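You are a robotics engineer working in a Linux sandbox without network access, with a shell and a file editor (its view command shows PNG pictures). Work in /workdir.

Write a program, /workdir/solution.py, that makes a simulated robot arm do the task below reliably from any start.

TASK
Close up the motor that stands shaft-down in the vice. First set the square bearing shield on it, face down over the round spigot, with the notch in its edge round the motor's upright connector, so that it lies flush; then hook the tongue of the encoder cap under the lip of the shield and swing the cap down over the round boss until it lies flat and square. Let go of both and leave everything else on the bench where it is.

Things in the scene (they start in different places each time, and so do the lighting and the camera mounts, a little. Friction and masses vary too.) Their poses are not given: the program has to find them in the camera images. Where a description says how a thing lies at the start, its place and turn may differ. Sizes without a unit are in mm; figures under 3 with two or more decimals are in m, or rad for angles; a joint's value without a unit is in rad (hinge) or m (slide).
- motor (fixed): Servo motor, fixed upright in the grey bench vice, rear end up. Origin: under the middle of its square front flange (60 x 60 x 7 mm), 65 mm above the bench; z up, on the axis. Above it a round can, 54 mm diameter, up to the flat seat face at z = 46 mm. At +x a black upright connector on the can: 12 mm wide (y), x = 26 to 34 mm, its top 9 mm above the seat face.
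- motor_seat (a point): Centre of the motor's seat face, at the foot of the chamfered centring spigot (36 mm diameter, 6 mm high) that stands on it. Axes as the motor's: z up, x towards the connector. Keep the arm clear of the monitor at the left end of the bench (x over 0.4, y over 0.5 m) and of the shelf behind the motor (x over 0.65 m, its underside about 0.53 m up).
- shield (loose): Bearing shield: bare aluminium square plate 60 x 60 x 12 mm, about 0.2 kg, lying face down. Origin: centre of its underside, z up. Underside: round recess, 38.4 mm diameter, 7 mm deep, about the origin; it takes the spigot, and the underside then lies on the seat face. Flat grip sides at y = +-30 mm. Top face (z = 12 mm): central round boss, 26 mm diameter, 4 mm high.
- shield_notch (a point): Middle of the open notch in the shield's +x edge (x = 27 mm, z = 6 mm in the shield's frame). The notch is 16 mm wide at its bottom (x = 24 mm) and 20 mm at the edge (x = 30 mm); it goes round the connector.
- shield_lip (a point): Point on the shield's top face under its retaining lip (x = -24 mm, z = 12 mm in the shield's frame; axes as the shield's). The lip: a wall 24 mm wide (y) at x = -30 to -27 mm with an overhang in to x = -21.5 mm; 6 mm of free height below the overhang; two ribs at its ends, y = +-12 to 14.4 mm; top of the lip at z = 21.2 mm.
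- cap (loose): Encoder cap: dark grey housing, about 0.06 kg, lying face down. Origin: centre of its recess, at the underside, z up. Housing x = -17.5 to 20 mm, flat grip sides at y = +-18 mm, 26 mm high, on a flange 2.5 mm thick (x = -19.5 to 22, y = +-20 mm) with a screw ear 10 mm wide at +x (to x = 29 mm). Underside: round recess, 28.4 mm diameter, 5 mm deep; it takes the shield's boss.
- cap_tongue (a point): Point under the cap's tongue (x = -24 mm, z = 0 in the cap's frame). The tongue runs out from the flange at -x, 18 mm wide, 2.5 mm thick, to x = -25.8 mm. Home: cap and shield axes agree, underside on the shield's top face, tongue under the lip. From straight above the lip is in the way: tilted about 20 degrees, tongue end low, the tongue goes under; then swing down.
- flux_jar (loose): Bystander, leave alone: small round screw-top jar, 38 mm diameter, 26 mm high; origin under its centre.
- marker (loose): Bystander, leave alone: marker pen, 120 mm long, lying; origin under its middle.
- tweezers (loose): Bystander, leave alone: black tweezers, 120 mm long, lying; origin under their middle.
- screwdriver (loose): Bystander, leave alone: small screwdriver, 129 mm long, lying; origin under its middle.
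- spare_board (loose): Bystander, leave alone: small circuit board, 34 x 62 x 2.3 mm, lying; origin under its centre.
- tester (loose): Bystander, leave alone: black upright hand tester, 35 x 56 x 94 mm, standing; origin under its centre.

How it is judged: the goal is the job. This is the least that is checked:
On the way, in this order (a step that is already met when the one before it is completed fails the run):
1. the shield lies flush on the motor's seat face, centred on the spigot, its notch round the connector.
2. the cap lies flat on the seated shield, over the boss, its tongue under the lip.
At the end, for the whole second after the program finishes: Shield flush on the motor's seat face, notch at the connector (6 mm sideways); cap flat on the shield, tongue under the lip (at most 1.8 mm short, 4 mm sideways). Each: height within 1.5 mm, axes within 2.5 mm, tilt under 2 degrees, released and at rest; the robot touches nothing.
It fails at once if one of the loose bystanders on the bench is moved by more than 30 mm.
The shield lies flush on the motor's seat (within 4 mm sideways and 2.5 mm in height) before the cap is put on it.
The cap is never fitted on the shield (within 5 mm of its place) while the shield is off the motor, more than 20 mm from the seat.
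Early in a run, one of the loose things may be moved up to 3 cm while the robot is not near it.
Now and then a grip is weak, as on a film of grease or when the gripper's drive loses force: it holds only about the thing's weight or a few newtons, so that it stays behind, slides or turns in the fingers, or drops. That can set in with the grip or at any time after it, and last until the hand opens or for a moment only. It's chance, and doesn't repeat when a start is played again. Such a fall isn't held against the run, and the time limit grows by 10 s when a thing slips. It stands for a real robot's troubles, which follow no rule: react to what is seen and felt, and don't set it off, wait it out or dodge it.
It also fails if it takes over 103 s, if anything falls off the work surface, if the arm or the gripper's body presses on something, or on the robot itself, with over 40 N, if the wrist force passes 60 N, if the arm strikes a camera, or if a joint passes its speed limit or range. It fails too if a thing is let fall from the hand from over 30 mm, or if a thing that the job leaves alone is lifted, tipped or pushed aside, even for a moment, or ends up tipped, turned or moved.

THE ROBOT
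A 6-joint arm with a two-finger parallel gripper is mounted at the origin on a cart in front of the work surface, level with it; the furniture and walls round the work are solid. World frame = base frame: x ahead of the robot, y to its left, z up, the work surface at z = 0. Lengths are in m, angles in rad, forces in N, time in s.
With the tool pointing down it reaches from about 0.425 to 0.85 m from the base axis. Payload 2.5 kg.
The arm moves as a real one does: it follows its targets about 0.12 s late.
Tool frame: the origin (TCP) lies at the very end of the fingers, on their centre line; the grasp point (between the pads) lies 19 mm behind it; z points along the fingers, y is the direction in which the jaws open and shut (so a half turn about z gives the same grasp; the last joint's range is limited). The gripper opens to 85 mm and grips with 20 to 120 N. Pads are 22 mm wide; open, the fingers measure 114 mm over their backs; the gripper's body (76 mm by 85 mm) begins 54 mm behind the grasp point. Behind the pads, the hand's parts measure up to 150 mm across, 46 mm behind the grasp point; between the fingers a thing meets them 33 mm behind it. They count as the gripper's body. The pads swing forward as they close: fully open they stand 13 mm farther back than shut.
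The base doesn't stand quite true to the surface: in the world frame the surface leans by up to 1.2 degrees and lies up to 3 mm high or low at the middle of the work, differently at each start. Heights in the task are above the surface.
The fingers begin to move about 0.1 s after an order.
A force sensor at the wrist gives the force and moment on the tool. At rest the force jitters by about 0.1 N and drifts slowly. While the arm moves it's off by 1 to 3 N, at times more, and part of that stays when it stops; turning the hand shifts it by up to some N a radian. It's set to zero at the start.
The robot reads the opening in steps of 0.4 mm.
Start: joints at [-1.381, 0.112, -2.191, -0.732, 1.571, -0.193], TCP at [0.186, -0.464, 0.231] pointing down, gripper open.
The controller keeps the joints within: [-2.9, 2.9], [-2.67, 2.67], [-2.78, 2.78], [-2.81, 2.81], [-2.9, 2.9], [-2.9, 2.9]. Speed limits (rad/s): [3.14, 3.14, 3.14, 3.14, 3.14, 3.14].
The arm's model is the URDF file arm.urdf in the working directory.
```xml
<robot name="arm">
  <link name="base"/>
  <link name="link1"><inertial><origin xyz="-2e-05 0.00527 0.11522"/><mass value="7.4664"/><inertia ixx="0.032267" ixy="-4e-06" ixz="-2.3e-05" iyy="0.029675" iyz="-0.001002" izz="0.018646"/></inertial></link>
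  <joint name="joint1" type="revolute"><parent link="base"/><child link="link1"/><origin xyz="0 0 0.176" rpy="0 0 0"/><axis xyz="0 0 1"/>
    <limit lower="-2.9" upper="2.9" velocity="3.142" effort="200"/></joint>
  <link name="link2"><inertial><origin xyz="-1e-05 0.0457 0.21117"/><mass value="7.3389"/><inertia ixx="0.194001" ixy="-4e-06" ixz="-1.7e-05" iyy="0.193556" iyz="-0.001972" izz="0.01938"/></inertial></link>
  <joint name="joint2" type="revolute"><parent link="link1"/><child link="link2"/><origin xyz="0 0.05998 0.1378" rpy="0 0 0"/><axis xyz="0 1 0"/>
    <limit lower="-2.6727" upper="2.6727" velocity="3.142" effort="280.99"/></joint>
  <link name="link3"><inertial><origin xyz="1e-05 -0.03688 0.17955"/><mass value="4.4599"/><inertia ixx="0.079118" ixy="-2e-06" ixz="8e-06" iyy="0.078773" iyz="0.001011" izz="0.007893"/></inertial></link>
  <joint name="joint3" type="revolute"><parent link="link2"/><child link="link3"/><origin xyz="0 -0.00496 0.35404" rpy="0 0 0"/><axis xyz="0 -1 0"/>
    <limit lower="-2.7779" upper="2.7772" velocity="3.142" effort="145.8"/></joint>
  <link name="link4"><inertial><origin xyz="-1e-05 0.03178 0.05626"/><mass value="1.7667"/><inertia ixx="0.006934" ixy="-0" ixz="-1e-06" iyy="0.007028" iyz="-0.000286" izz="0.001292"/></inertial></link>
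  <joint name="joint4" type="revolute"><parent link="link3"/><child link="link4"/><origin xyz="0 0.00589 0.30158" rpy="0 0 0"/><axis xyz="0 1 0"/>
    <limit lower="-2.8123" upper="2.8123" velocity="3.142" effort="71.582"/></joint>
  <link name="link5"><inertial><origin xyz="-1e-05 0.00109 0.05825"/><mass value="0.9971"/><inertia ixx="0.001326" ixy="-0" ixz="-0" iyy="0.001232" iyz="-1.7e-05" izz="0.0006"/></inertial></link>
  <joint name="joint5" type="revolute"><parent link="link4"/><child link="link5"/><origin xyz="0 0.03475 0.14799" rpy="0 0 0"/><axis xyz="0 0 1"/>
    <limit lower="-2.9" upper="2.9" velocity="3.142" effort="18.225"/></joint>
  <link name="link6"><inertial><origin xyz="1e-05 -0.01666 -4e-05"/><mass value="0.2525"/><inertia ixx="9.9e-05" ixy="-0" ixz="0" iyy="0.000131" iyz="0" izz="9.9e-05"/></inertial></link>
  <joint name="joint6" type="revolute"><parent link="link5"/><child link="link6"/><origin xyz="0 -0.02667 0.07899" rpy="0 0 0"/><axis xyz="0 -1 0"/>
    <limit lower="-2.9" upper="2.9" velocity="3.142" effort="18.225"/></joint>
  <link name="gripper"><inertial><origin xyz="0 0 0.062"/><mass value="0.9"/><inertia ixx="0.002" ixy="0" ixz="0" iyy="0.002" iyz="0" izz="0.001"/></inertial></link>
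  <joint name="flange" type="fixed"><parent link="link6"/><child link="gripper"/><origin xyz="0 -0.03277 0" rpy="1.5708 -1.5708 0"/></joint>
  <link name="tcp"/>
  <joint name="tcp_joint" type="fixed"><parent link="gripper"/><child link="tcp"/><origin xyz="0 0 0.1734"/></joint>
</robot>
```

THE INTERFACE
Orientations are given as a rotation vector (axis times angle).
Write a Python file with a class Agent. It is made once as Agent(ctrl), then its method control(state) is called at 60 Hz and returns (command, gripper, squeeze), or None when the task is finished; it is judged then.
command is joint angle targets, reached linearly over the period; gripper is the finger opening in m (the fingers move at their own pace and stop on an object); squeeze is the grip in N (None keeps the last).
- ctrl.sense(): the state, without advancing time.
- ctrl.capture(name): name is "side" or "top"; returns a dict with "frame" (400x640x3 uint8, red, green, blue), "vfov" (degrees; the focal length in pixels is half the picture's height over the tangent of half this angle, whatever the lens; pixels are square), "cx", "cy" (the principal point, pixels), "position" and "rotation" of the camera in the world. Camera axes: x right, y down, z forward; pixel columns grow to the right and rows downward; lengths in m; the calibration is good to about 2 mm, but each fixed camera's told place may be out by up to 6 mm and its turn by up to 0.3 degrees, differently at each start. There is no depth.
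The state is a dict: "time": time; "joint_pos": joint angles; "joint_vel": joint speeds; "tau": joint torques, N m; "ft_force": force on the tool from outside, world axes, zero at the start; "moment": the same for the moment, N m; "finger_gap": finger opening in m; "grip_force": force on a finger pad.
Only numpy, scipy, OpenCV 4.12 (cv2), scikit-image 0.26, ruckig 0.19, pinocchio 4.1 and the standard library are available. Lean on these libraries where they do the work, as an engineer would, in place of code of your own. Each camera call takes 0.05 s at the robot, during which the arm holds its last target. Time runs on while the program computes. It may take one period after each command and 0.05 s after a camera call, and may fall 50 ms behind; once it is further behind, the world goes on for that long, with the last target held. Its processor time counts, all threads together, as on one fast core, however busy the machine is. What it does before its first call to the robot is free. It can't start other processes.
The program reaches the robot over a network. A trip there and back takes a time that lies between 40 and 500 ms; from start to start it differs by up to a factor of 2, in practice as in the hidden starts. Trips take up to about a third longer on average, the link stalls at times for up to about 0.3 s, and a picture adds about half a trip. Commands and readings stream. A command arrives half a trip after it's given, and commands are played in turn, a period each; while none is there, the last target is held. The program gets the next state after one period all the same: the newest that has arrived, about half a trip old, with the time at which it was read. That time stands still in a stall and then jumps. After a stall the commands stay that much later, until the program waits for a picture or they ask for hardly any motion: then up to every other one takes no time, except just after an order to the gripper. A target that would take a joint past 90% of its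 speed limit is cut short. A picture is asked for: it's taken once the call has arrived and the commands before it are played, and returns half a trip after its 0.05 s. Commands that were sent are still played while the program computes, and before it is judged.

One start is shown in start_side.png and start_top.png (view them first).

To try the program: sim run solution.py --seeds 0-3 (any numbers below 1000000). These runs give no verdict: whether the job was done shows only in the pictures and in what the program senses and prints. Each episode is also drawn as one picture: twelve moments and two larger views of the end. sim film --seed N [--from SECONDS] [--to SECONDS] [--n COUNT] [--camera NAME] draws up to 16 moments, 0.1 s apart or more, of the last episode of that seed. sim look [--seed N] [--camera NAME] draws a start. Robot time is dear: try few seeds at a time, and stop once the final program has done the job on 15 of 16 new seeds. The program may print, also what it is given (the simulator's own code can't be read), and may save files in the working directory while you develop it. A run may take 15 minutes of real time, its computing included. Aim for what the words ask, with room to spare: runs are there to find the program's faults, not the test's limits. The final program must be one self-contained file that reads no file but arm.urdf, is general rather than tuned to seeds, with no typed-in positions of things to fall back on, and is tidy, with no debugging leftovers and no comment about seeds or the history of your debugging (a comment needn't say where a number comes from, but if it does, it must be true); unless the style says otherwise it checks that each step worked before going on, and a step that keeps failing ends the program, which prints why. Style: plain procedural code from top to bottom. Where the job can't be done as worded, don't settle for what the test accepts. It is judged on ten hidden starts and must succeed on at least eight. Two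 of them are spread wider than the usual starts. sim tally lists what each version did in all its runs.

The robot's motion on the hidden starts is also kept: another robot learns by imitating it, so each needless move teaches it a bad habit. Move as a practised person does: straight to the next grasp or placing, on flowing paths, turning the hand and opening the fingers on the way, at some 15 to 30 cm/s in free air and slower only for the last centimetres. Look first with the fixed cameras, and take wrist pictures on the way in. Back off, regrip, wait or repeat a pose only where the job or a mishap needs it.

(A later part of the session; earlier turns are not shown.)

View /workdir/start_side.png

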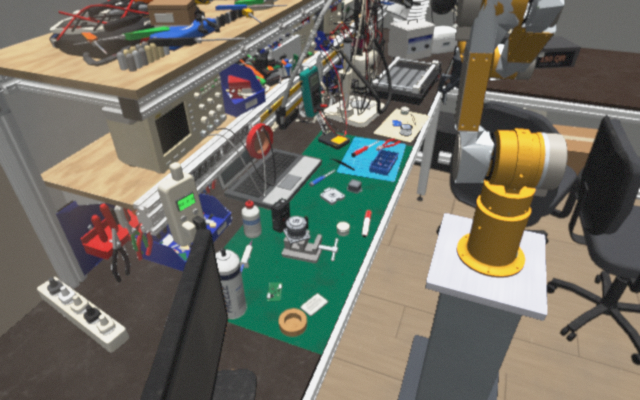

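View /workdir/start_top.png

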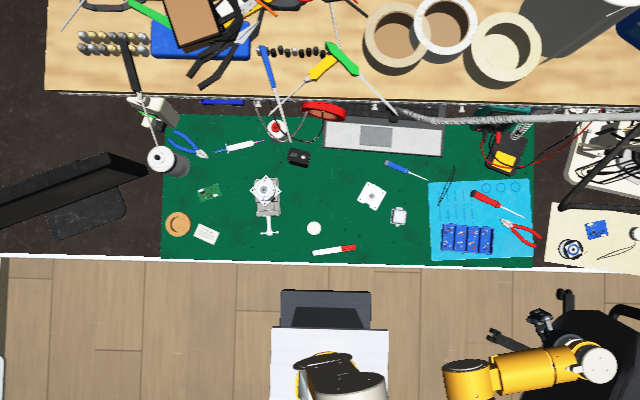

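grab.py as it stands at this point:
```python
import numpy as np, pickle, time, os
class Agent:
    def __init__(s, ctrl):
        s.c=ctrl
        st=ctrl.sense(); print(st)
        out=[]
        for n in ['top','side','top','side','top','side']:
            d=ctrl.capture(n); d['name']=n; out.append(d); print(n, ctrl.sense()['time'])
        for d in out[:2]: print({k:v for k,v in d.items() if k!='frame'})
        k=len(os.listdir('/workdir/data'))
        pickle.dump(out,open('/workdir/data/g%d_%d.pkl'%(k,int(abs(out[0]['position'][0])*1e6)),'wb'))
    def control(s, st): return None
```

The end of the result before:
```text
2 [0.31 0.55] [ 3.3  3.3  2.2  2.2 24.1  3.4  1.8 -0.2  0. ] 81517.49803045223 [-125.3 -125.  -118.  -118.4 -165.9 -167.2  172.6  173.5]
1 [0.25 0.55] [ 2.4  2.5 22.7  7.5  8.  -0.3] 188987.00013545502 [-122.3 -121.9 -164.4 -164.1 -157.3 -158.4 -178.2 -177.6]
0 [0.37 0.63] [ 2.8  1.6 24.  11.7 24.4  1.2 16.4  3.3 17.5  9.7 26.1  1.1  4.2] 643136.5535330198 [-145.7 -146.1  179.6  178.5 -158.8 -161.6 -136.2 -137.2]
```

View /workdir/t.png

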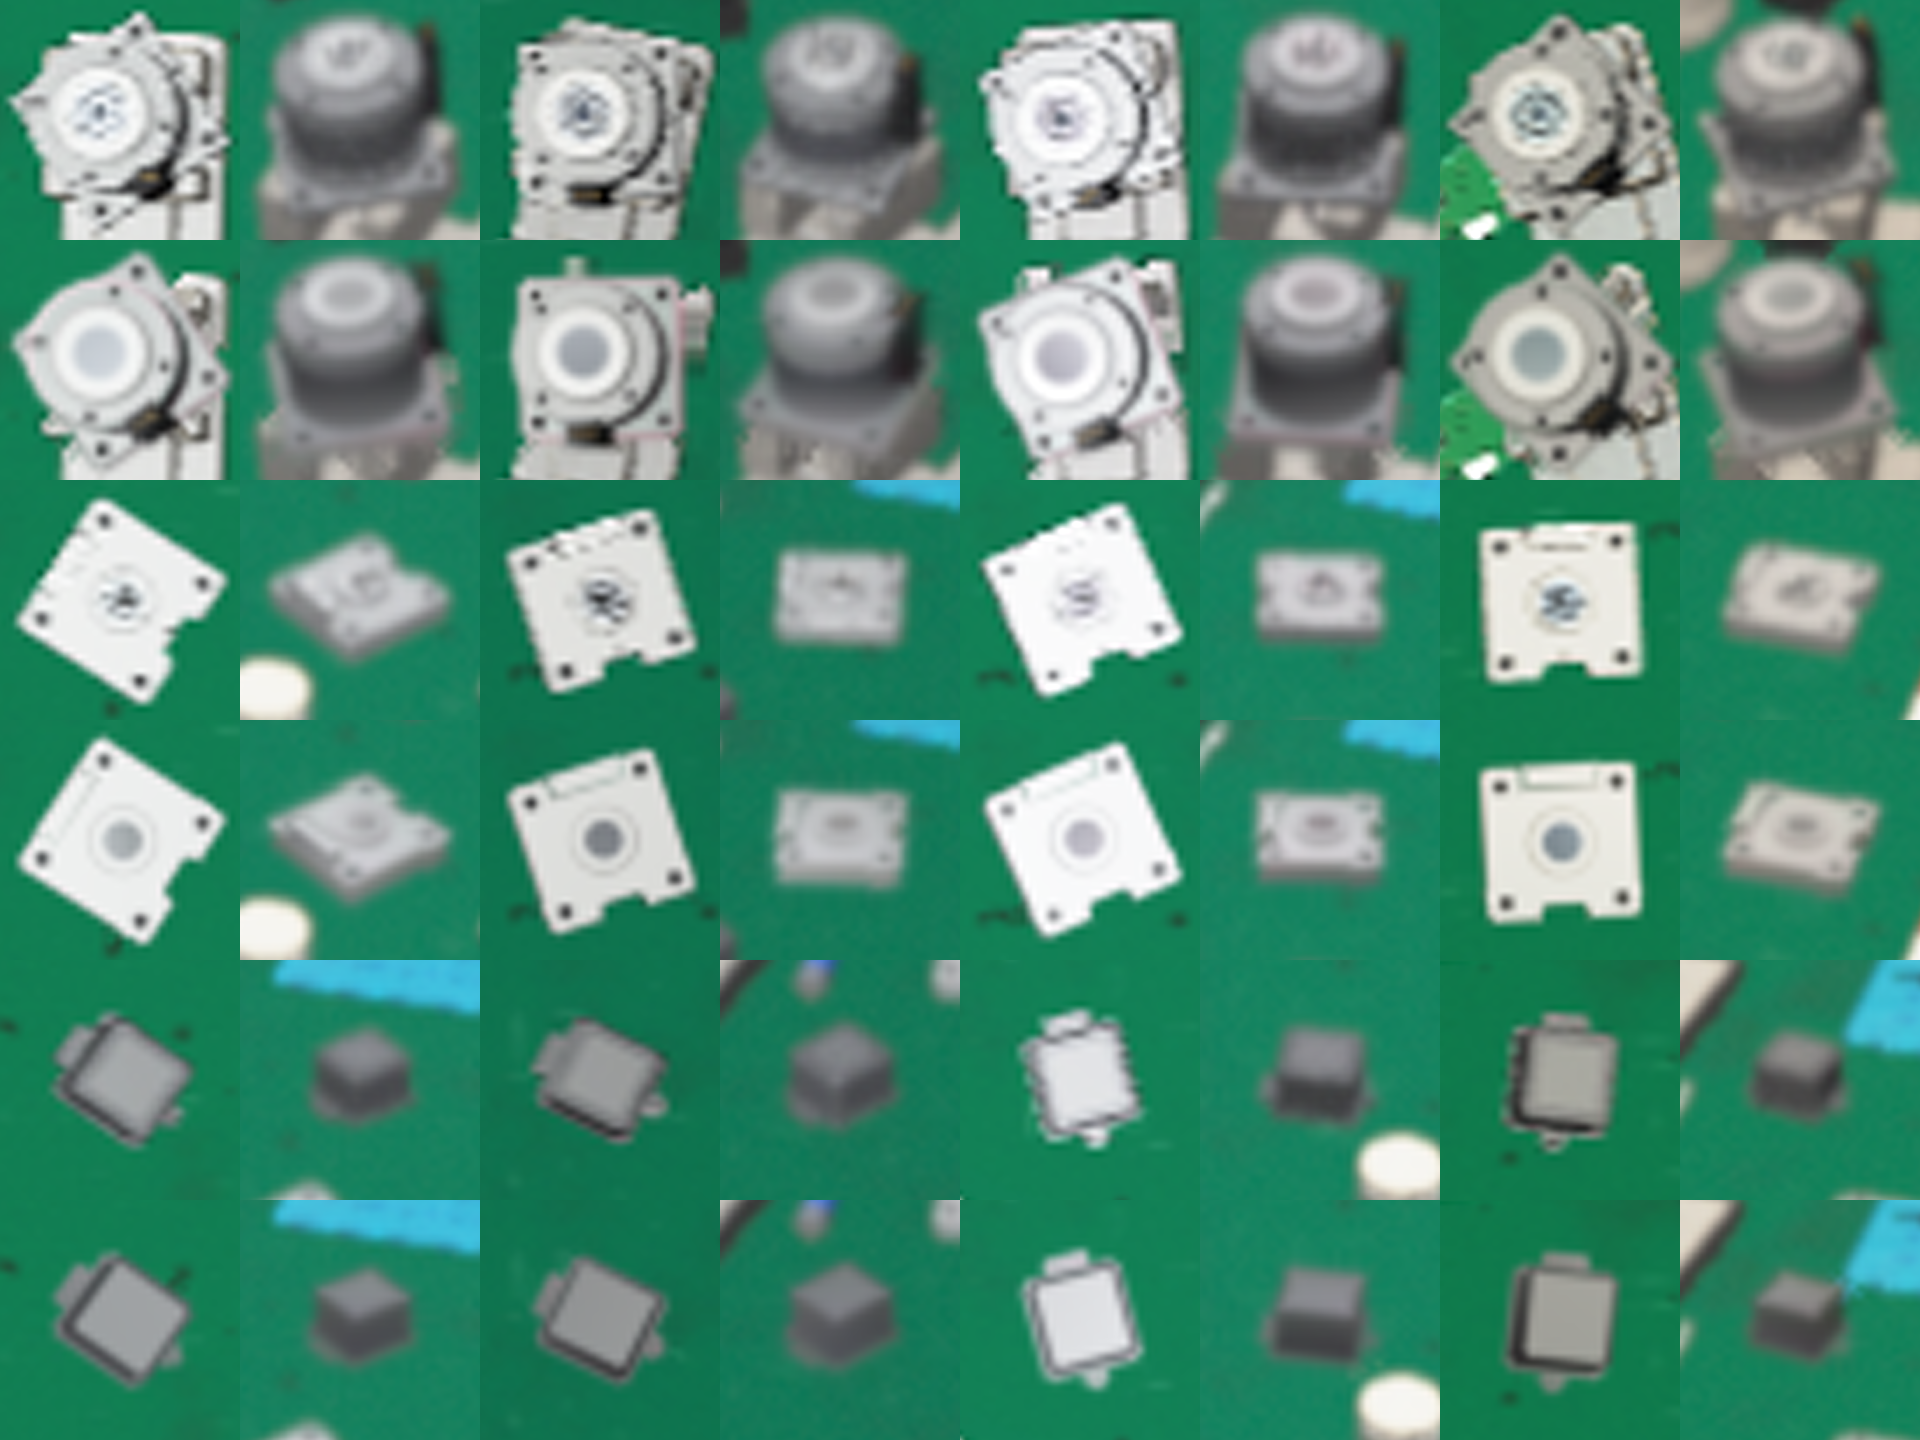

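```bash
cd /workdir; cat > grab.py <<'E'
import pickle
class Agent:
    def __init__(s, ctrl):
        out=[]
        for n in ['top','side']:
            d=ctrl.capture(n); d['name']=n; d['st']=ctrl.sense(); out.append(d)
        pickle.dump(out,open('/workdir/data/h_%d.pkl'%(int(abs(out[0]['position'][0])*1e6)),'wb'))
    def control(s, st): return None
E
sim run grab.py --seeds 4-15 | grep ran; python3 - <<'E'
import pickle,glob,cv2,numpy as np
T=[pickle.load(open(f,'rb'))[0]['frame'][100:400,120:640,::-1] for f in sorted(glob.glob('data/h_*'))]
cv2.imwrite('t.png',cv2.resize(np.vstack([np.hstack(T[i:i+3]) for i in range(0,12,3)]),None,fx=1.25,fy=1.25,interpolation=cv2.INTER_CUBIC))
E
```

View /workdir/t.png

```text
seed 4: ran (1.91 s)
seed 5: ran (2.13 s)
seed 6: ran (1.89 s)
seed 7: ran (1.94 s)
seed 8: ran (1.99 s)
seed 9: ran (1.82 s)
seed 10: ran (1.89 s)
seed 11: ran (1.81 s)
seed 12: ran (1.74 s)
seed 13: ran (1.82 s)
seed 14: ran (1.83 s)
seed 15: ran (1.92 s)
```

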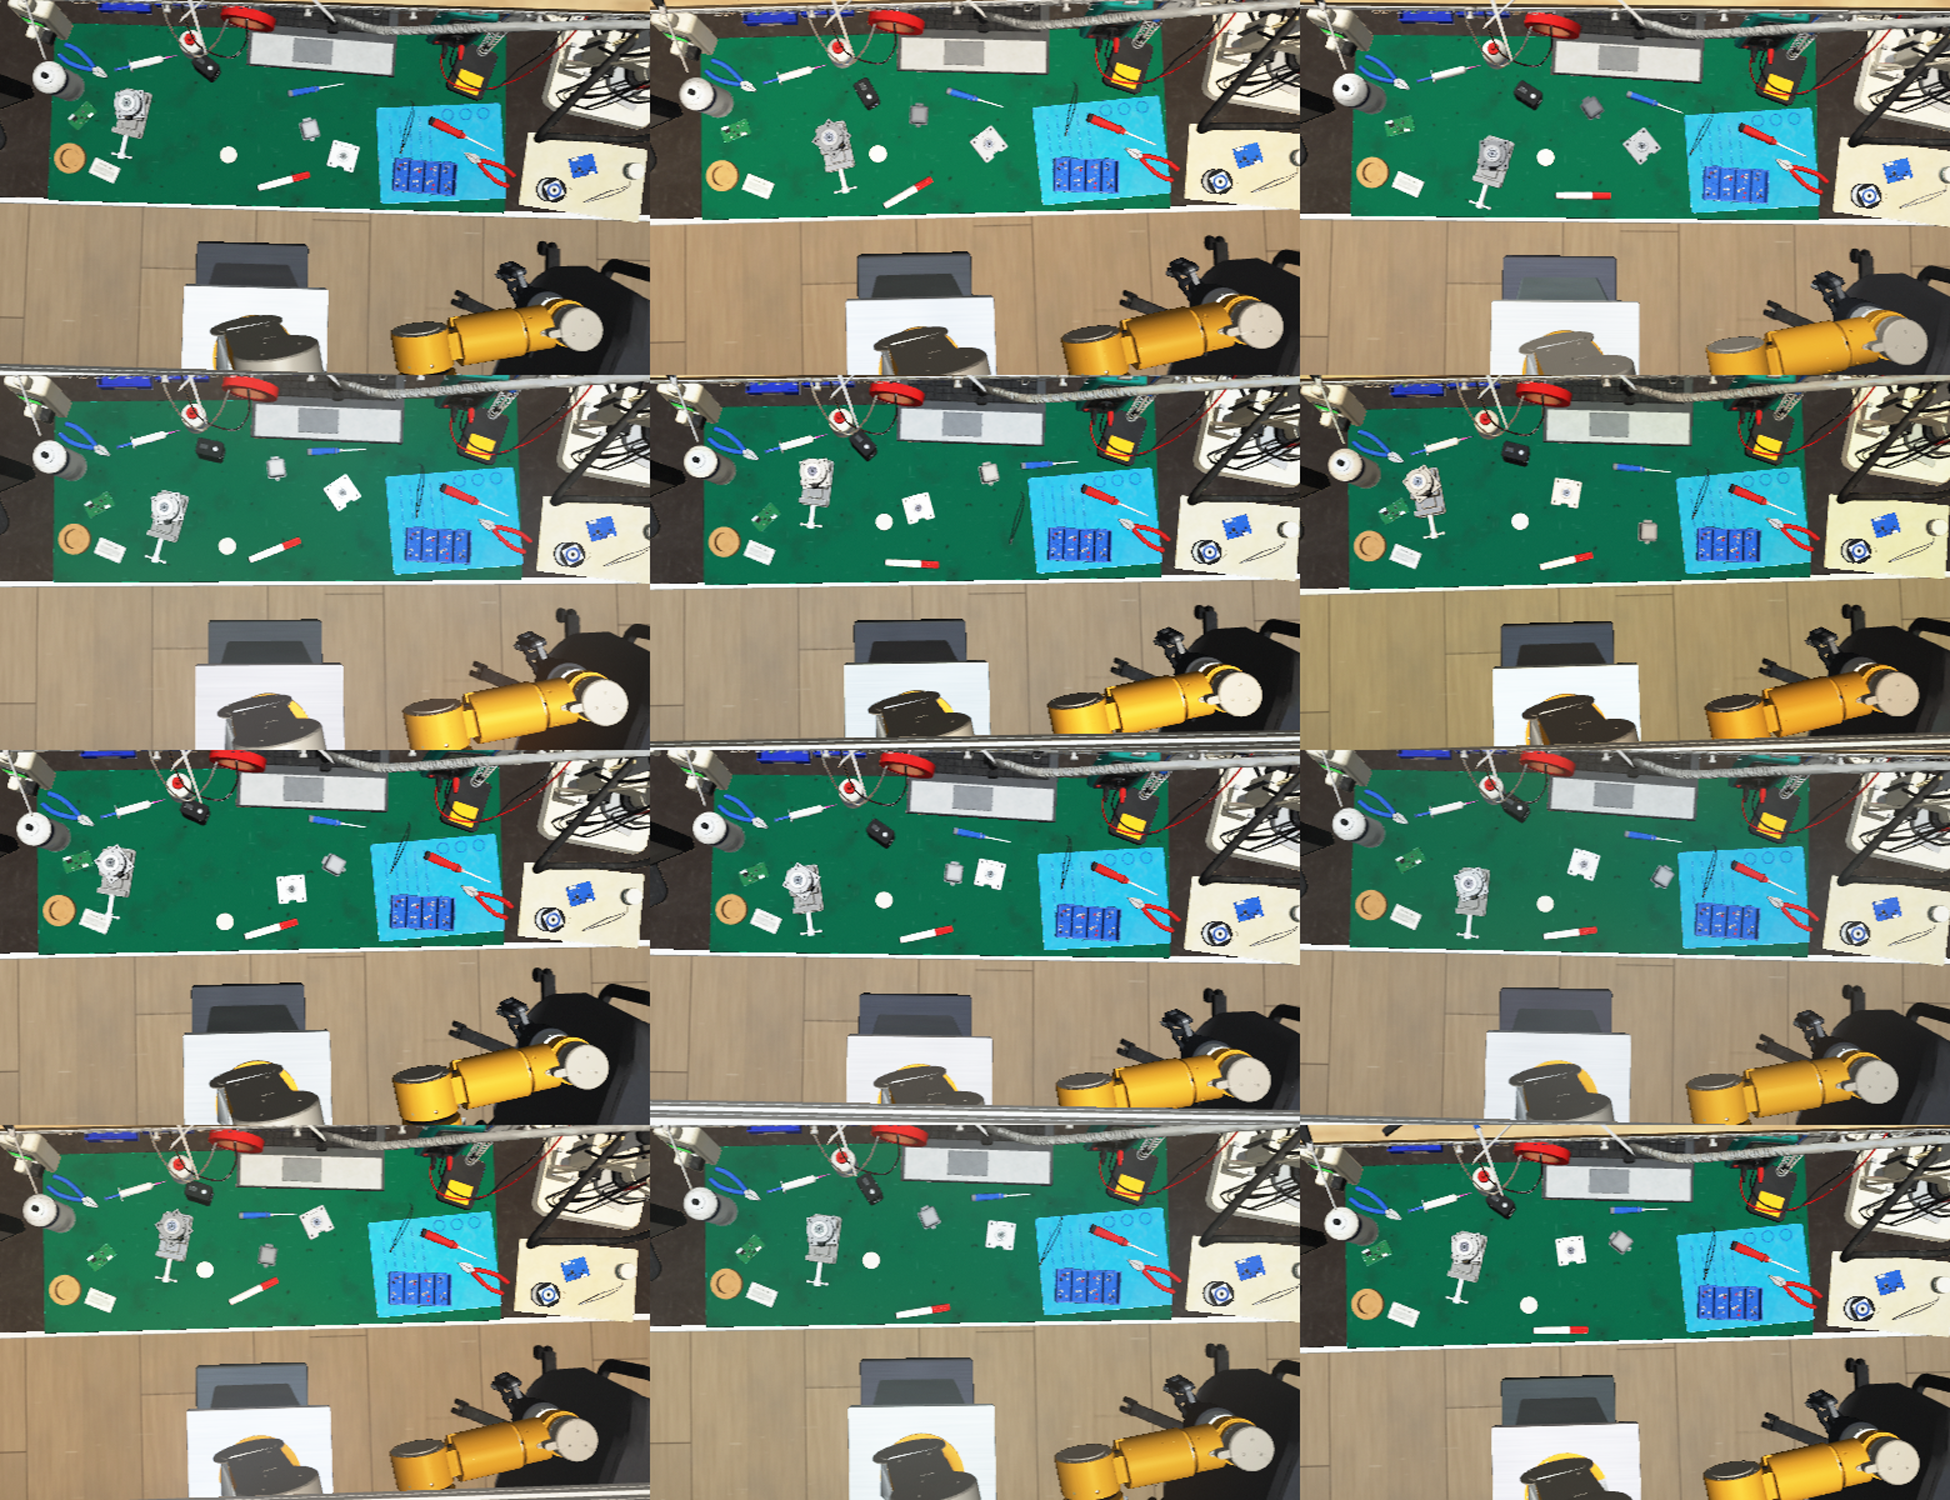

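```bash
cd /workdir; cat > part1.py <<'E'
"""Close up the motor: seat the bearing shield, then hook in the encoder cap and swing it down.

The parts are found by fitting rendered models to the two fixed cameras' pictures. The cameras'
told poses are corrected by sighting the arm's own wrist. Every contact is made by feel.
"""
from pathlib import Path
from types import SimpleNamespace

import cv2
import numpy as np
import pinocchio as pin
import ruckig
from scipy import ndimage
from scipy.interpolate import BPoly
from scipy.optimize import least_squares
from scipy.special import expit

cv2.setNumThreads(1)

MM = 1e-3
DT = 1 / 60
UP = np.array([0.0, 0.0, 1.0])


class Failure(Exception):
    """The job cannot go on; the message says why."""


def pose(x=0.0, y=0.0, z=0.0, yaw=0.0, pitch=0.0):
    return pin.SE3(pin.rpy.rpyToMatrix(0.0, pitch, yaw), np.array([x, y, z], float))


def shifted(T, offset):
    return pin.SE3(T.rotation, T.translation + offset)


def angles(T):
    return pin.rpy.matrixToRpy(T.rotation)


def wrap(angle):
    return (angle + np.pi) % (2 * np.pi) - np.pi


# ---------------------------------------------------------------- shapes
# A shape is a list of convex pieces (rough colour, corner points), painted in order. Sizes in mm.

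def disc(radius, z, x=0.0, y=0.0):
    a = np.linspace(0, 2 * np.pi, 20 if radius > 5 else 8, endpoint=False)
    return np.c_[x + radius * np.cos(a), y + radius * np.sin(a), np.full(a.size, z)] * MM


def plate(x0, x1, half, z, cut=0.0):
    edge = (x0, half - cut), (x0 + cut, half), (x1 - cut, half), (x1, half - cut)
    return np.array([[x, side * y, z] for side in (-1, 1) for x, y in edge]) * MM


def drum(radius, z0, z1):
    return np.vstack([disc(radius, z0), disc(radius, z1)])


def block(x0, x1, half, z0, z1, cut=0.0):
    return np.vstack([plate(x0, x1, half, z0, cut), plate(x0, x1, half, z1, cut)])


def holes(colour, radius, z, offset):
    return [(colour, disc(radius, z, x, y)) for x in (-offset, offset) for y in (-offset, offset)]


def prong(side, *heights):
    """The shield's corner on one side of the notch."""
    edge = (18, 8), (24, 8), (29.7, 10), (29.7, 27.3), (27.3, 29.7), (18, 29.7)
    return np.array([[x, side * y, z] for x, y in edge for z in heights]) * MM


def grey(level):
    return level, level, level


MAT = (20, 125, 85)
MOTOR = [  # origin at the centre of the seat face
    (grey(110), block(-30, 30, 30, -46, -39, 2.8)), (grey(170), plate(-30, 30, 30, -39, 2.8)),
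    *holes(grey(60), 1.8, -39, 24),
    (grey(65), drum(26.5, -39, -11)), (grey(105), drum(27, -11, 0)),
    (grey(35), block(26, 34, 6, -28, 9)), (grey(175), disc(27, 0)),
    *holes(grey(90), 1.4, 0, 16.3),
    (grey(35), plate(26, 34, 6, 9)), ((110, 85, 50), plate(29, 31, 4, 9)),
    (grey(140), drum(18, 0, 4)), (grey(220), disc(17, 6)), (grey(160), disc(9.7, 6))]
SHIELD = [
    (grey(120), block(-29.7, 24, 29.7, 0, 12, 2.4)), *[(grey(120), prong(s, 0, 12)) for s in (-1, 1)],
    (grey(210), plate(-29.7, 24, 29.7, 12, 2.4)), *[(grey(210), prong(s, 12)) for s in (-1, 1)],
    *holes(grey(70), 2.5, 12, 22.7),
    (grey(170), drum(13, 12, 16)), (grey(210), disc(13, 16)), (grey(150), disc(7.5, 16)),
    (grey(160), block(-30, -21.5, 14.4, 12, 21.2)), (grey(210), plate(-30, -21.5, 14.4, 21.2))]
CAP = [
    (grey(125), block(-25.8, -10, 9, 0, 2.5, 1.8)), (grey(125), block(12, 29, 5, 0, 2.5, 3.4)),
    (grey(125), block(-19.5, 22, 20, 0, 2.5, 3.3)), (grey(75), block(-17.3, 19.8, 17.8, 2.5, 24, 3.3)),
    (grey(145), plate(-15.3, 17.8, 15.8, 26, 2.2))]
WRIST = [  # origin where the axes of joints 5 and 6 cross; x outwards, z away from the hand
    (grey(45), drum(38, -90, -59.4)), (grey(140), drum(32.6, -59.4, -32)), (grey(205), disc(32.6, -32)),
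    ((155, 110, 35), drum(34.6, -20.5, 8.2)), ((215, 160, 55), disc(34.6, 8.2)),
    ((160, 115, 40), drum(30.5, 8.2, 22.6)),
    (grey(135), drum(31, 22.6, 47.4)), (grey(135), block(-52, -30, 6, 34, 47.4)),
    (grey(210), plate(-52, -30, 6, 47.4)), (grey(210), disc(31, 47.4)),
    ((215, 160, 50), drum(33.5, -100, -33)[:, [2, 0, 1]])]

SEAT_HEIGHT = 111 * MM
SHIELD_THICKNESS = 12 * MM


def placed(shape, T):
    return [(colour, points @ T.rotation.T + T.translation) for colour, points in shape]


# ---------------------------------------------------------------- pictures

BLUR = {"top": 0.28, "side": 0.55}  # softness of an edge, pixels
CHANNELS = np.float32([[1 / 3, 1, 0.5], [1 / 3, -1, 0.5], [1 / 3, 0, -1]])  # brightness and two tints
SLIDE_AND_TURN = np.eye(6)[[0, 1, 5]]
TURN = np.eye(6)[[5]]
ANY_WAY = np.eye(6)


def as_view(cameras, name, shot):
    told = pin.SE3(pin.exp3(np.array(shot["rotation"], float)), np.array(shot["position"], float))
    focal = shot["frame"].shape[0] / 2 / np.tan(np.radians(shot["vfov"]) / 2)
    camera = cameras.setdefault(name, SimpleNamespace(
        told=told, pose=told, focal=focal, centre=np.array([shot["cx"], shot["cy"]]), blur=BLUR[name]))
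    return SimpleNamespace(camera=camera, image=np.float32(shot["frame"]) @ CHANNELS)


def project(camera, points):
    p = (points - camera.pose.translation) @ camera.pose.rotation
    return p[..., :2] / p[..., 2:] * camera.focal + camera.centre


def on_level(camera, pixel, z):
    ray = camera.pose.rotation @ np.r_[(pixel - camera.centre) / camera.focal, 1.0]
    return camera.pose.translation + ray * (z - camera.pose.translation[2]) / ray[2]


def outlines(camera, pieces):
    return [(colour, cv2.convexHull(np.float32(project(camera, points)))[:, 0]) for colour, points in pieces]


def render(hulls, pixels, blur):
    """Each colour's share of each pixel (2 x n), and the share left to the background."""
    shares, clear = {}, np.ones(pixels.shape[1], np.float32)
    for colour, hull in reversed(hulls):
        edge = np.diff(hull, axis=0, append=hull[:1])
        normal = edge[:, ::-1] * np.float32([1, -1]) / (np.hypot(*edge.T)[:, None] + 1e-9)
        outside = (normal @ pixels - (normal * hull).sum(1)[:, None]).max(0)
        cover = clear * expit(-outside / blur)
        shares[colour] = shares.get(colour, 0) + cover
        clear = clear - cover
    return shares, clear


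def stamp(camera, shape, T, on_mat):
    """A small picture of the shape, the mask of what it is sure of, and its origin's pixel in it."""
    hulls = outlines(camera, placed(shape, T))
    corners = np.vstack([hull for _, hull in hulls])
    low, high = np.floor(corners.min(0)) - 2, np.ceil(corners.max(0)) + 3
    grid = np.float32(np.meshgrid(np.arange(low[0], high[0]), np.arange(low[1], high[1])))
    shares, clear = render(hulls, grid.reshape(2, -1), camera.blur)
    rgb = np.outer(clear, MAT) + sum(np.outer(share, colour) for colour, share in shares.items())
    mask = np.uint8(clear < 0.3).reshape(grid.shape[1:])
    if on_mat:
        mask = cv2.dilate(mask, np.ones((5, 5), np.uint8))
    return np.float32(rgb @ CHANNELS).reshape(*mask.shape, 3), mask, project(camera, T.translation) - low


def match(view, shape, T, reach, on_mat=False):
    """Slide the shape over the picture by up to `reach` pixels: the best correlation and its pose."""
    template, mask, origin = stamp(view.camera, shape, T, on_mat)
    corner = np.int32(np.round(project(view.camera, T.translation) - origin))
    low, high = np.maximum(corner - reach, 0), corner + reach + mask.shape[::-1]
    window = view.image[low[1]:high[1], low[0]:high[0]]
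    if np.less(window.shape[:2], mask.shape).any():
        return 0.0, T
    scores = cv2.matchTemplate(window, template, cv2.TM_CCOEFF_NORMED, mask=mask)
    _, score, _, spot = cv2.minMaxLoc(np.nan_to_num(scores, posinf=0))
    return score, pin.SE3(T.rotation, on_level(view.camera, low + spot + origin, T.translation[2]))


def patch(view, pieces, margin):
    """The pixels on and round the pieces, their colours, and the background carried in from outside."""
    hulls = [hull for _, hull in outlines(view.camera, pieces)]
    low = np.maximum(np.vstack(hulls).min(0).astype(int) - 8, 0)
    high = np.vstack(hulls).max(0).astype(int) + 9
    image = view.image[low[1]:high[1], low[0]:high[0]]
    outside = np.ones(image.shape[:2], np.uint8)
    for hull in hulls:
        cv2.fillConvexPoly(outside, np.int32((hull - low) * 16), 0, shift=4)
    near = ndimage.distance_transform_edt(outside) <= margin
    rows, cols = ndimage.distance_transform_edt(near, return_distances=False, return_indices=True)
    return np.float32(np.argwhere(near)[:, ::-1] + low).T, image[near], image[rows[near], cols[near]]


def misfit(view, pieces, pixels, seen, background, weight):
    """Picture minus rendering, with the colour and shading of each face chosen to suit the picture."""
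    shares, clear = render(outlines(view.camera, pieces), pixels, view.camera.blur)
    flat = np.array(list(shares.values()), float).T
    u, v = (pixels - pixels.mean(1, keepdims=True))[:, :, None] / 10
    basis = np.hstack([flat, flat * u, flat * v]) * weight
    wanted = (seen - clear[:, None] * background) * weight
    ridge = np.diag(np.repeat([1e-4, 0.05, 0.05], len(shares)))
    return wanted - basis @ np.linalg.solve(basis.T @ basis + ridge, basis.T @ wanted)


def fit(views, shape, T, freedom, scenery=(), margins=(3.2, 2.2)):
    """Refine a pose along the rows of `freedom`; also returns the remaining error in grey levels."""
    def stepped(x):
        step = (x - 1) @ freedom
        return pin.SE3(pin.exp3(step[3:] / 30) @ T.rotation, T.translation + step[:3] * MM)

    def errors(x, weights):
        pieces = [*scenery, *placed(shape, stepped(x))]
        return [misfit(view, pieces, *p, w) for view, p, w in zip(views, patches, weights)]

    start = np.ones(len(freedom))
    for margin in margins:
        patches = [patch(view, [*scenery, *placed(shape, T)], margin) for view in views]
        weights = [1 / np.hypot(1, np.linalg.norm(e, axis=1, keepdims=True) / 40)
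                   for e in errors(start, [1.0] * len(views))]
        best = least_squares(lambda x: np.vstack(errors(x, weights)).ravel(), start,
                             diff_step=0.03, max_nfev=5, ftol=3e-3)
        T = stepped(best.x)
    return T, np.sqrt(np.mean(best.fun ** 2))


def sight(view, shape, T, turn=False):
    """Fit the shape across the line of sight of one camera."""
    ray = T.translation - view.camera.pose.translation
    across = np.c_[np.linalg.svd(ray[None])[2][1:], np.zeros((2, 3))]
    return fit([view], shape, T, np.vstack([across, TURN]) if turn else across)[0]


def find(top, side, shape, height, on_mat, exclude=()):
    """Search the bench within the arm's reach for a shape that stands level; None if it isn't there."""
    camera = top.camera
    corners = project(camera, np.array([[x, y, height] for x in (0.33, 0.72) for y in (-0.45, 0.5)]))
    low = np.maximum(corners.min(0).astype(int), 0)
    high = corners.max(0).astype(int)
    window = top.image[low[1]:high[1], low[0]:high[0]]
    yaws = np.radians(np.arange(0, 360, 15))
    scores = np.zeros((len(yaws), *window.shape[:2]), np.float32)
    for layer, yaw in zip(scores, yaws):
        template, mask, origin = stamp(camera, shape, pose(*camera.pose.translation[:2], height, yaw), on_mat)
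        if not on_mat:
            template[mask == 0] = template[mask > 0].mean(0)
            found = cv2.matchTemplate(window[..., 0], template[..., 0], cv2.TM_CCOEFF_NORMED)
        else:
            found = cv2.matchTemplate(window, template, cv2.TM_CCOEFF_NORMED)
        col, row = np.int32(np.round(origin))
        layer[row:row + found.shape[0], col:col + found.shape[1]] = found
    best = scores.max(0)
    peaks = np.argwhere(best == ndimage.maximum_filter(best, 9))
    candidates = []
    for row, col in sorted(peaks, key=lambda p: -best[tuple(p)])[:8]:
        T = pose(*on_level(camera, low + [col, row], height), yaws[scores[:, row, col].argmax()])
        if all(np.linalg.norm((T.translation - other.translation)[:2]) > 0.035 for other in exclude):
            score, T = match(top, shape, T, 2, on_mat)
            candidates.append((score + match(side, shape, T, 7, on_mat)[0], T))
    candidates.sort(key=lambda c: -c[0])
    print('   cand', [round(c[0], 2) for c in candidates[:3]])
    T = candidates[0][1]
    turns = [fit([top], shape, T * pose(yaw=k * np.pi / 2), SLIDE_AND_TURN) for k in range(4)]
    print('   turns', [round(t[1], 1) for t in turns])
    return min(turns, key=lambda t: t[1])[0]
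E
cat > t1.py <<'E'
import pickle,glob,time
from part1 import *
def show(view,pieces,k=5,size=160):
    px,seen,beh=patch(view,pieces,2.2); e=misfit(view,pieces,px,seen,beh,1.)
    im=view.image.copy(); im[px[1].astype(int),px[0].astype(int)]=seen-e
    u,v=px.mean(1); A=np.array([[k,0,size/2-k*u],[0,k,size/2-k*v]],float)
    return np.vstack([cv2.warpAffine(np.clip(i@np.linalg.inv(CHANNELS),0,255).astype(np.uint8)[...,::-1],A,(size,size),flags=cv2.INTER_CUBIC) for i in (view.image,im)])
if __name__=='__main__':
  rows=[]
  for fn in sorted(glob.glob('data/[gh]*.pkl')):
    o=pickle.load(open(fn,'rb')); c={}; top,side=[as_view(c,d['name'],d) for d in o[:2]]; ex=[];ims=[]
    for n,sh,h,m in (('shield',SHIELD,0,True),('motor',MOTOR,.111,False),('cap',CAP,0,True)):
        t=time.time(); T=find(top,side,sh,h,m,ex); ex.append(T); t1=time.time()
        A=sight(top,sh,T,True); sc,B=match(side,sh,A,7,m); B=sight(side,sh,B,True)
        print(fn,n,T.translation.round(3),np.degrees([angles(x)[2] for x in (T,A,B)]).round(1),round(match(top,sh,A,1,m)[0],2),round(sc,2),(project(side.camera,B.translation)-project(side.camera,A.translation)).round(1),round(t1-t,2),round(time.time()-t1,2))
        ims.append(show(top,placed(sh,A)))
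    rows.append(np.hstack(ims))
  cv2.imwrite('t.png',np.vstack([np.hstack(rows[i:i+4]) for i in range(0,16,4)]))
E
OMP_NUM_THREADS=1 python3 t1.py | paste - - - | tr -s ' ' | sed 's/np.float64//g'
```

View /workdir/t.png

```text
 cand [1.92, 1.22, 1.22]	 turns [(5.2), (7.7), (7.9), (8.0)]	data/g0_435605.pkl shield [ 0.466 -0.036 0. ] [-122.3 -122.4 -121.9] 0.98 0.97 [1.2 2.7] 0.51 0.07
 cand [1.43, 0.7, 0.68]	 turns [(11.5), (10.8), (11.5), (11.0)]	data/g0_435605.pkl motor [0.525 0.277 0.111] [-179.7 -179.3 -174. ] 0.48 0.84 [2.7 2.5] 0.37 0.12
 cand [1.9, 1.4, 1.12]	 turns [(4.5), (8.5), (6.6), (8.5)]	data/g0_435605.pkl cap [ 0.482 -0.171 0. ] [-125.3 -125.3 -125.1] 0.98 0.98 [1. 2.9] 0.37 0.04
 cand [1.89, 1.24, 1.23]	 turns [(6.3), (8.2), (8.4), (8.9)]	data/g1_415796.pkl shield [ 0.531 -0.152 0. ] [-164.4 -164.4 -164.2] 0.97 0.95 [-1.4 3.1] 0.48 0.07
 cand [1.46, 0.9, 0.87]	 turns [(10.3), (9.6), (10.4), (10.1)]	data/g1_415796.pkl motor [0.498 0.218 0.111] [179.7 179.6 178.7] 0.89 0.91 [-1.1 1.7] 0.37 0.09
 cand [1.91, 1.37, 1.12]	 turns [(5.3), (9.2), (7.0), (9.3)]	data/g1_415796.pkl cap [ 0.566 -0.023 0. ] [-118.1 -118. -117.9] 0.97 0.96 [-1.3 2.4] 0.38 0.04
 cand [1.81, 1.24, 1.21]	 turns [(6.0), (7.7), (7.9), (8.4)]	data/g2_406393.pkl shield [ 0.529 -0.163 0. ] [-157.4 -157.4 -158.4] 0.98 0.97 [-0.3 -0. ] 0.5 0.07
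 cand [0.99, 0.72, 0.56]	 turns [(8.7), (8.7), (8.6), (8.6)]	data/g2_406393.pkl motor [ 0.469 -0.02 0.111] [ 2.2 2.3 -4.2] 0.45 0.55 [-2.5 -0.5] 0.32 0.11
 cand [1.45, 1.11, 1.05]	 turns [(8.4), (8.4), (8.4), (8.3)]	data/g2_406393.pkl cap [0.408 0.036 0. ] [-29.6 -29.4 -26.9] 0.69 0.74 [-1. 0.6] 0.32 0.04
 cand [1.93, 1.29, 1.22]	 turns [(6.2), (8.4), (8.5), (8.7)]	data/g3_459522.pkl shield [ 0.468 -0.073 0. ] [-178.3 -178.2 -177.7] 0.98 0.97 [ 0.2 -1.8] 0.49 0.07
 cand [1.38, 0.95, 0.85]	 turns [(11.7), (11.6), (11.9), (11.9)]	data/g3_459522.pkl motor [0.551 0.287 0.111] [ 179.8 -179.7 -178.3] 0.5 0.81 [ 0.7 -1.7] 0.38 0.1
 cand [1.86, 1.43, 1.11]	 turns [(5.3), (9.0), (7.2), (9.0)]	data/g3_459522.pkl cap [ 0.559 -0.193 0. ] [172.5 172.6 173.5] 0.97 0.93 [ 0.4 -1.4] 0.36 0.03
 cand [1.85, 1.28, 1.19]	 turns [(5.8), (7.8), (7.8), (8.4)]	data/h_396673.pkl shield [ 0.446 -0.18 0. ] [165.5 165.5 165.9] 0.95 0.96 [-1.1 -1.6] 0.49 0.07
 cand [1.56, 1.05, 0.96]	 turns [(9.6), (9.1), (9.9), (9.6)]	data/h_396673.pkl motor [0.542 0.287 0.111] [-175. -174.6 -175.6] 0.89 0.95 [-0.4 -0.5] 0.41 0.1
 cand [1.82, 1.41, 1.09]	 turns [(5.8), (10.1), (7.3), (10.1)]	data/h_396673.pkl cap [ 0.505 -0.104 0. ] [-163.2 -163. -163.3] 0.87 0.96 [-0.9 -1.6] 0.36 0.03
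 cand [1.83, 1.23, 1.21]	 turns [(5.9), (7.9), (8.4), (8.9)]	data/h_397490.pkl shield [ 0.477 -0.154 0. ] [-143.4 -143.3 -143.4] 0.98 0.97 [-1.5 -1. ] 0.5 0.07
 cand [1.38, 0.91, 0.88]	 turns [(10.8), (10.9), (11.0), (10.9)]	data/h_397490.pkl motor [0.492 0.183 0.111] [ 93.6 97.1 104.6] 0.55 0.83 [-1.2 -0.3] 0.41 0.15
 cand [1.7, 1.31, 1.11]	 turns [(5.8), (9.2), (7.5), (9.4)]	data/h_397490.pkl cap [ 0.546 -0.003 0. ] [175.5 175.4 173.9] 0.96 0.81 [-1.5 -0.9] 0.37 0.04
 cand [1.85, 1.24, 1.22]	 turns [(5.7), (7.6), (8.5), (9.0)]	data/h_400835.pkl shield [ 0.48 -0.164 0. ] [-140.9 -140.9 -141.3] 0.98 0.96 [-5.4 -0.8] 0.52 0.07
 cand [1.62, 1.05, 1.04]	 turns [(10.0), (10.5), (10.4), (10.6)]	data/h_400835.pkl motor [0.456 0.152 0.111] [-179.9 -180. 179.6] 0.84 0.86 [-5.9 -0.1] 0.35 0.09
 cand [1.91, 1.17, 1.06]	 turns [(4.9), (8.3), (6.9), (8.6)]	data/h_400835.pkl cap [ 0.563 -0.055 0. ] [-144.9 -144.9 -145.6] 0.98 0.96 [-5.5 -0.8] 0.35 0.04
 cand [1.87, 1.25, 1.22]	 turns [(5.6), (7.4), (7.5), (7.8)]	data/h_409907.pkl shield [ 0.523 -0.159 0. ] [-147. -146.8 -146.8] 0.96 0.95 [0.7 2.6] 0.49 0.07
 cand [1.48, 0.95, 0.95]	 turns [(10.8), (10.6), (11.3), (10.6)]	data/h_409907.pkl motor [0.489 0.213 0.111] [-177.8 -176.6 -173.4] 0.67 0.94 [1. 1.5] 0.39 0.11
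 cand [1.75, 1.41, 1.03]	 turns [(6.8), (9.2), (8.2), (9.2)]	data/h_409907.pkl cap [ 0.578 -0.016 0. ] [-173.3 -173. -173.8] 0.84 0.97 [0.6 2.1] 0.29 0.02
 cand [1.8, 1.24, 1.18]	 turns [(5.9), (7.5), (7.9), (7.8)]	data/h_410701.pkl shield [ 0.492 -0.01 0. ] [-166.1 -166.2 -166.1] 0.96 0.87 [-0.3 1.1] 0.35 0.06
 cand [0.79, 0.73, 0.72]	 turns [(9.6), (9.5), (9.9), (9.4)]	data/h_410701.pkl motor [0.398 0.312 0.111] [178.8 177. 177.8] 0.52 0.34 [-7.2 -6. ] 0.33 0.08
 cand [1.81, 1.31, 0.98]	 turns [(7.0), (10.3), (8.4), (10.3)]	data/h_410701.pkl cap [ 0.568 -0.168 0. ] [-168.9 -169.1 -170. ] 0.89 0.93 [-0.6 1.5] 0.29 0.02
 cand [1.84, 1.27, 1.21]	 turns [(6.1), (8.1), (8.2), (8.1)]	data/h_420875.pkl shield [ 0.529 -0.016 0. ] [168.8 168.9 169.7] 0.96 0.94 [ 0.4 -0.4] 0.47 0.06
 cand [1.38, 1.03, 0.99]	 turns [(12.1), (11.8), (11.8), (12.2)]	data/h_420875.pkl motor [0.554 0.292 0.111] [ 93.8 96.5 104.9] 0.6 0.85 [0.9 0.3] 0.29 0.1
 cand [1.83, 1.37, 1.06]	 turns [(5.7), (9.9), (7.2), (9.9)]	data/h_420875.pkl cap [ 0.44 -0.194 0. ] [176.3 176.1 173.9] 0.92 0.94 [ 0.7 -1.1] 0.31 0.03
 cand [1.82, 1.29, 1.24]	 turns [(6.1), (7.9), (8.0), (8.0)]	data/h_421671.pkl shield [ 0.461 -0.083 0. ] [-175.9 -175.9 -175.9] 0.96 0.94 [-0.8 1.7] 0.44 0.07
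 cand [1.16, 0.95, 0.72]	 turns [(3.6), (3.6), (3.6), (3.6)]	data/h_421671.pkl motor [0.394 0.061 0.111] [-178.5 -178.3 172.2] 0.5 0.66 [-6.6 -2.5] 0.31 0.1
 cand [1.81, 1.02, 1.01]	 turns [(6.2), (9.9), (7.6), (9.8)]	data/h_421671.pkl cap [ 0.514 -0.176 0. ] [-119. -118.9 -120.8] 0.89 0.93 [-0.5 1.7] 0.3 0.03
 cand [1.8, 1.23, 1.22]	 turns [(6.0), (8.1), (8.2), (8.4)]	data/h_427335.pkl shield [ 0.516 -0.15 0. ] [168. 168.1 170.7] 0.96 0.89 [-0. 2.8] 0.38 0.06
 cand [1.44, 0.87, 0.85]	 turns [(11.7), (11.8), (11.8), (11.8)]	data/h_427335.pkl motor [0.494 0.26 0.111] [93.7 95.9 95.7] 0.57 0.86 [1.6 4.3] 0.31 0.09
 cand [1.58, 1.37, 1.03]	 turns [(7.7), (9.9), (6.2), (10.0)]	data/h_427335.pkl cap [ 0.518 -0.07 0. ] [173.4 173.5 174.5] 0.88 0.8 [0.8 2.2] 0.3 0.03
 cand [1.89, 1.28, 1.28]	 turns [(5.6), (7.7), (8.0), (7.8)]	data/h_439628.pkl shield [ 0.525 -0.049 0. ] [164.8 164.8 165. ] 0.95 0.96 [-0.6 -0.1] 0.36 0.05
 cand [0.87, 0.83, 0.7]	 turns [(9.0), (9.0), (9.6), (8.8)]	data/h_439628.pkl motor [0.4 0.31 0.111] [178. 177.7 174. ] 0.53 0.45 [ 4. -2.4] 0.32 0.11
 cand [1.59, 1.43, 1.07]	 turns [(6.5), (8.4), (4.8), (8.2)]	data/h_439628.pkl cap [ 0.503 -0.226 0. ] [150.5 150.5 148.1] 0.89 0.74 [-0.2 0.5] 0.3 0.02
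 cand [1.82, 1.28, 1.2]	 turns [(6.0), (7.9), (8.7), (8.9)]	data/h_444753.pkl shield [ 0.56 -0.138 0. ] [-156. -156.1 -156.2] 0.97 0.96 [-0.7 1.9] 0.42 0.05
 cand [0.93, 0.91, 0.77]	 turns [(7.8), (7.8), (7.8), (7.9)]	data/h_444753.pkl motor [ 0.486 -0.024 0.111] [ 3. 7.3 10.9] 0.41 0.38 [-8.2 4.8] 0.32 0.11
 cand [1.29, 1.03, 0.89]	 turns [(8.3), (8.3), (8.3), (8.4)]	data/h_444753.pkl cap [0.46 0.113 0. ] [61.2 61.6 65.7] 0.66 0.63 [-1.7 1. ] 0.3 0.03
 cand [1.79, 1.3, 1.23]	 turns [(5.8), (7.8), (7.9), (8.3)]	data/h_453579.pkl shield [ 0.53 -0.177 0. ] [171.7 171.8 173. ] 0.96 0.96 [3.9 0.5] 0.43 0.05
 cand [1.74, 0.9, 0.87]	 turns [(9.1), (10.2), (9.6), (9.9)]	data/h_453579.pkl motor [0.544 0.206 0.111] [-176.8 -176.4 -176.6] 0.88 0.95 [ 5.1 -0.1] 0.34 0.08
 cand [1.77, 1.35, 0.94]	 turns [(5.6), (9.0), (7.4), (9.0)]	data/h_453579.pkl cap [ 0.573 -0.021 0. ] [-156.3 -156.4 -155.7] 0.88 0.97 [4.3 0.1] 0.31 0.02
 cand [1.8, 1.26, 1.22]	 turns [(5.9), (7.9), (8.0), (8.1)]	data/h_454211.pkl shield [ 0.524 -0.019 0. ] [-174.6 -174.4 -173.6] 0.96 0.95 [-1.2 -1.2] 0.41 0.05
 cand [0.94, 0.87, 0.71]	 turns [(14.7), (14.6), (14.4), (14.6)]	data/h_454211.pkl motor [ 0.604 -0.421 0.111] [-0.4 -1. -4.6] 0.26 0.63 [-7. -7.2] 0.25 0.07
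 cand [1.85, 1.37, 1.03]	 turns [(5.5), (9.5), (7.3), (9.4)]	data/h_454211.pkl cap [ 0.54 -0.128 0. ] [-130.6 -130.5 -130.1] 0.92 0.96 [-1.2 -1.1] 0.3 0.02
```

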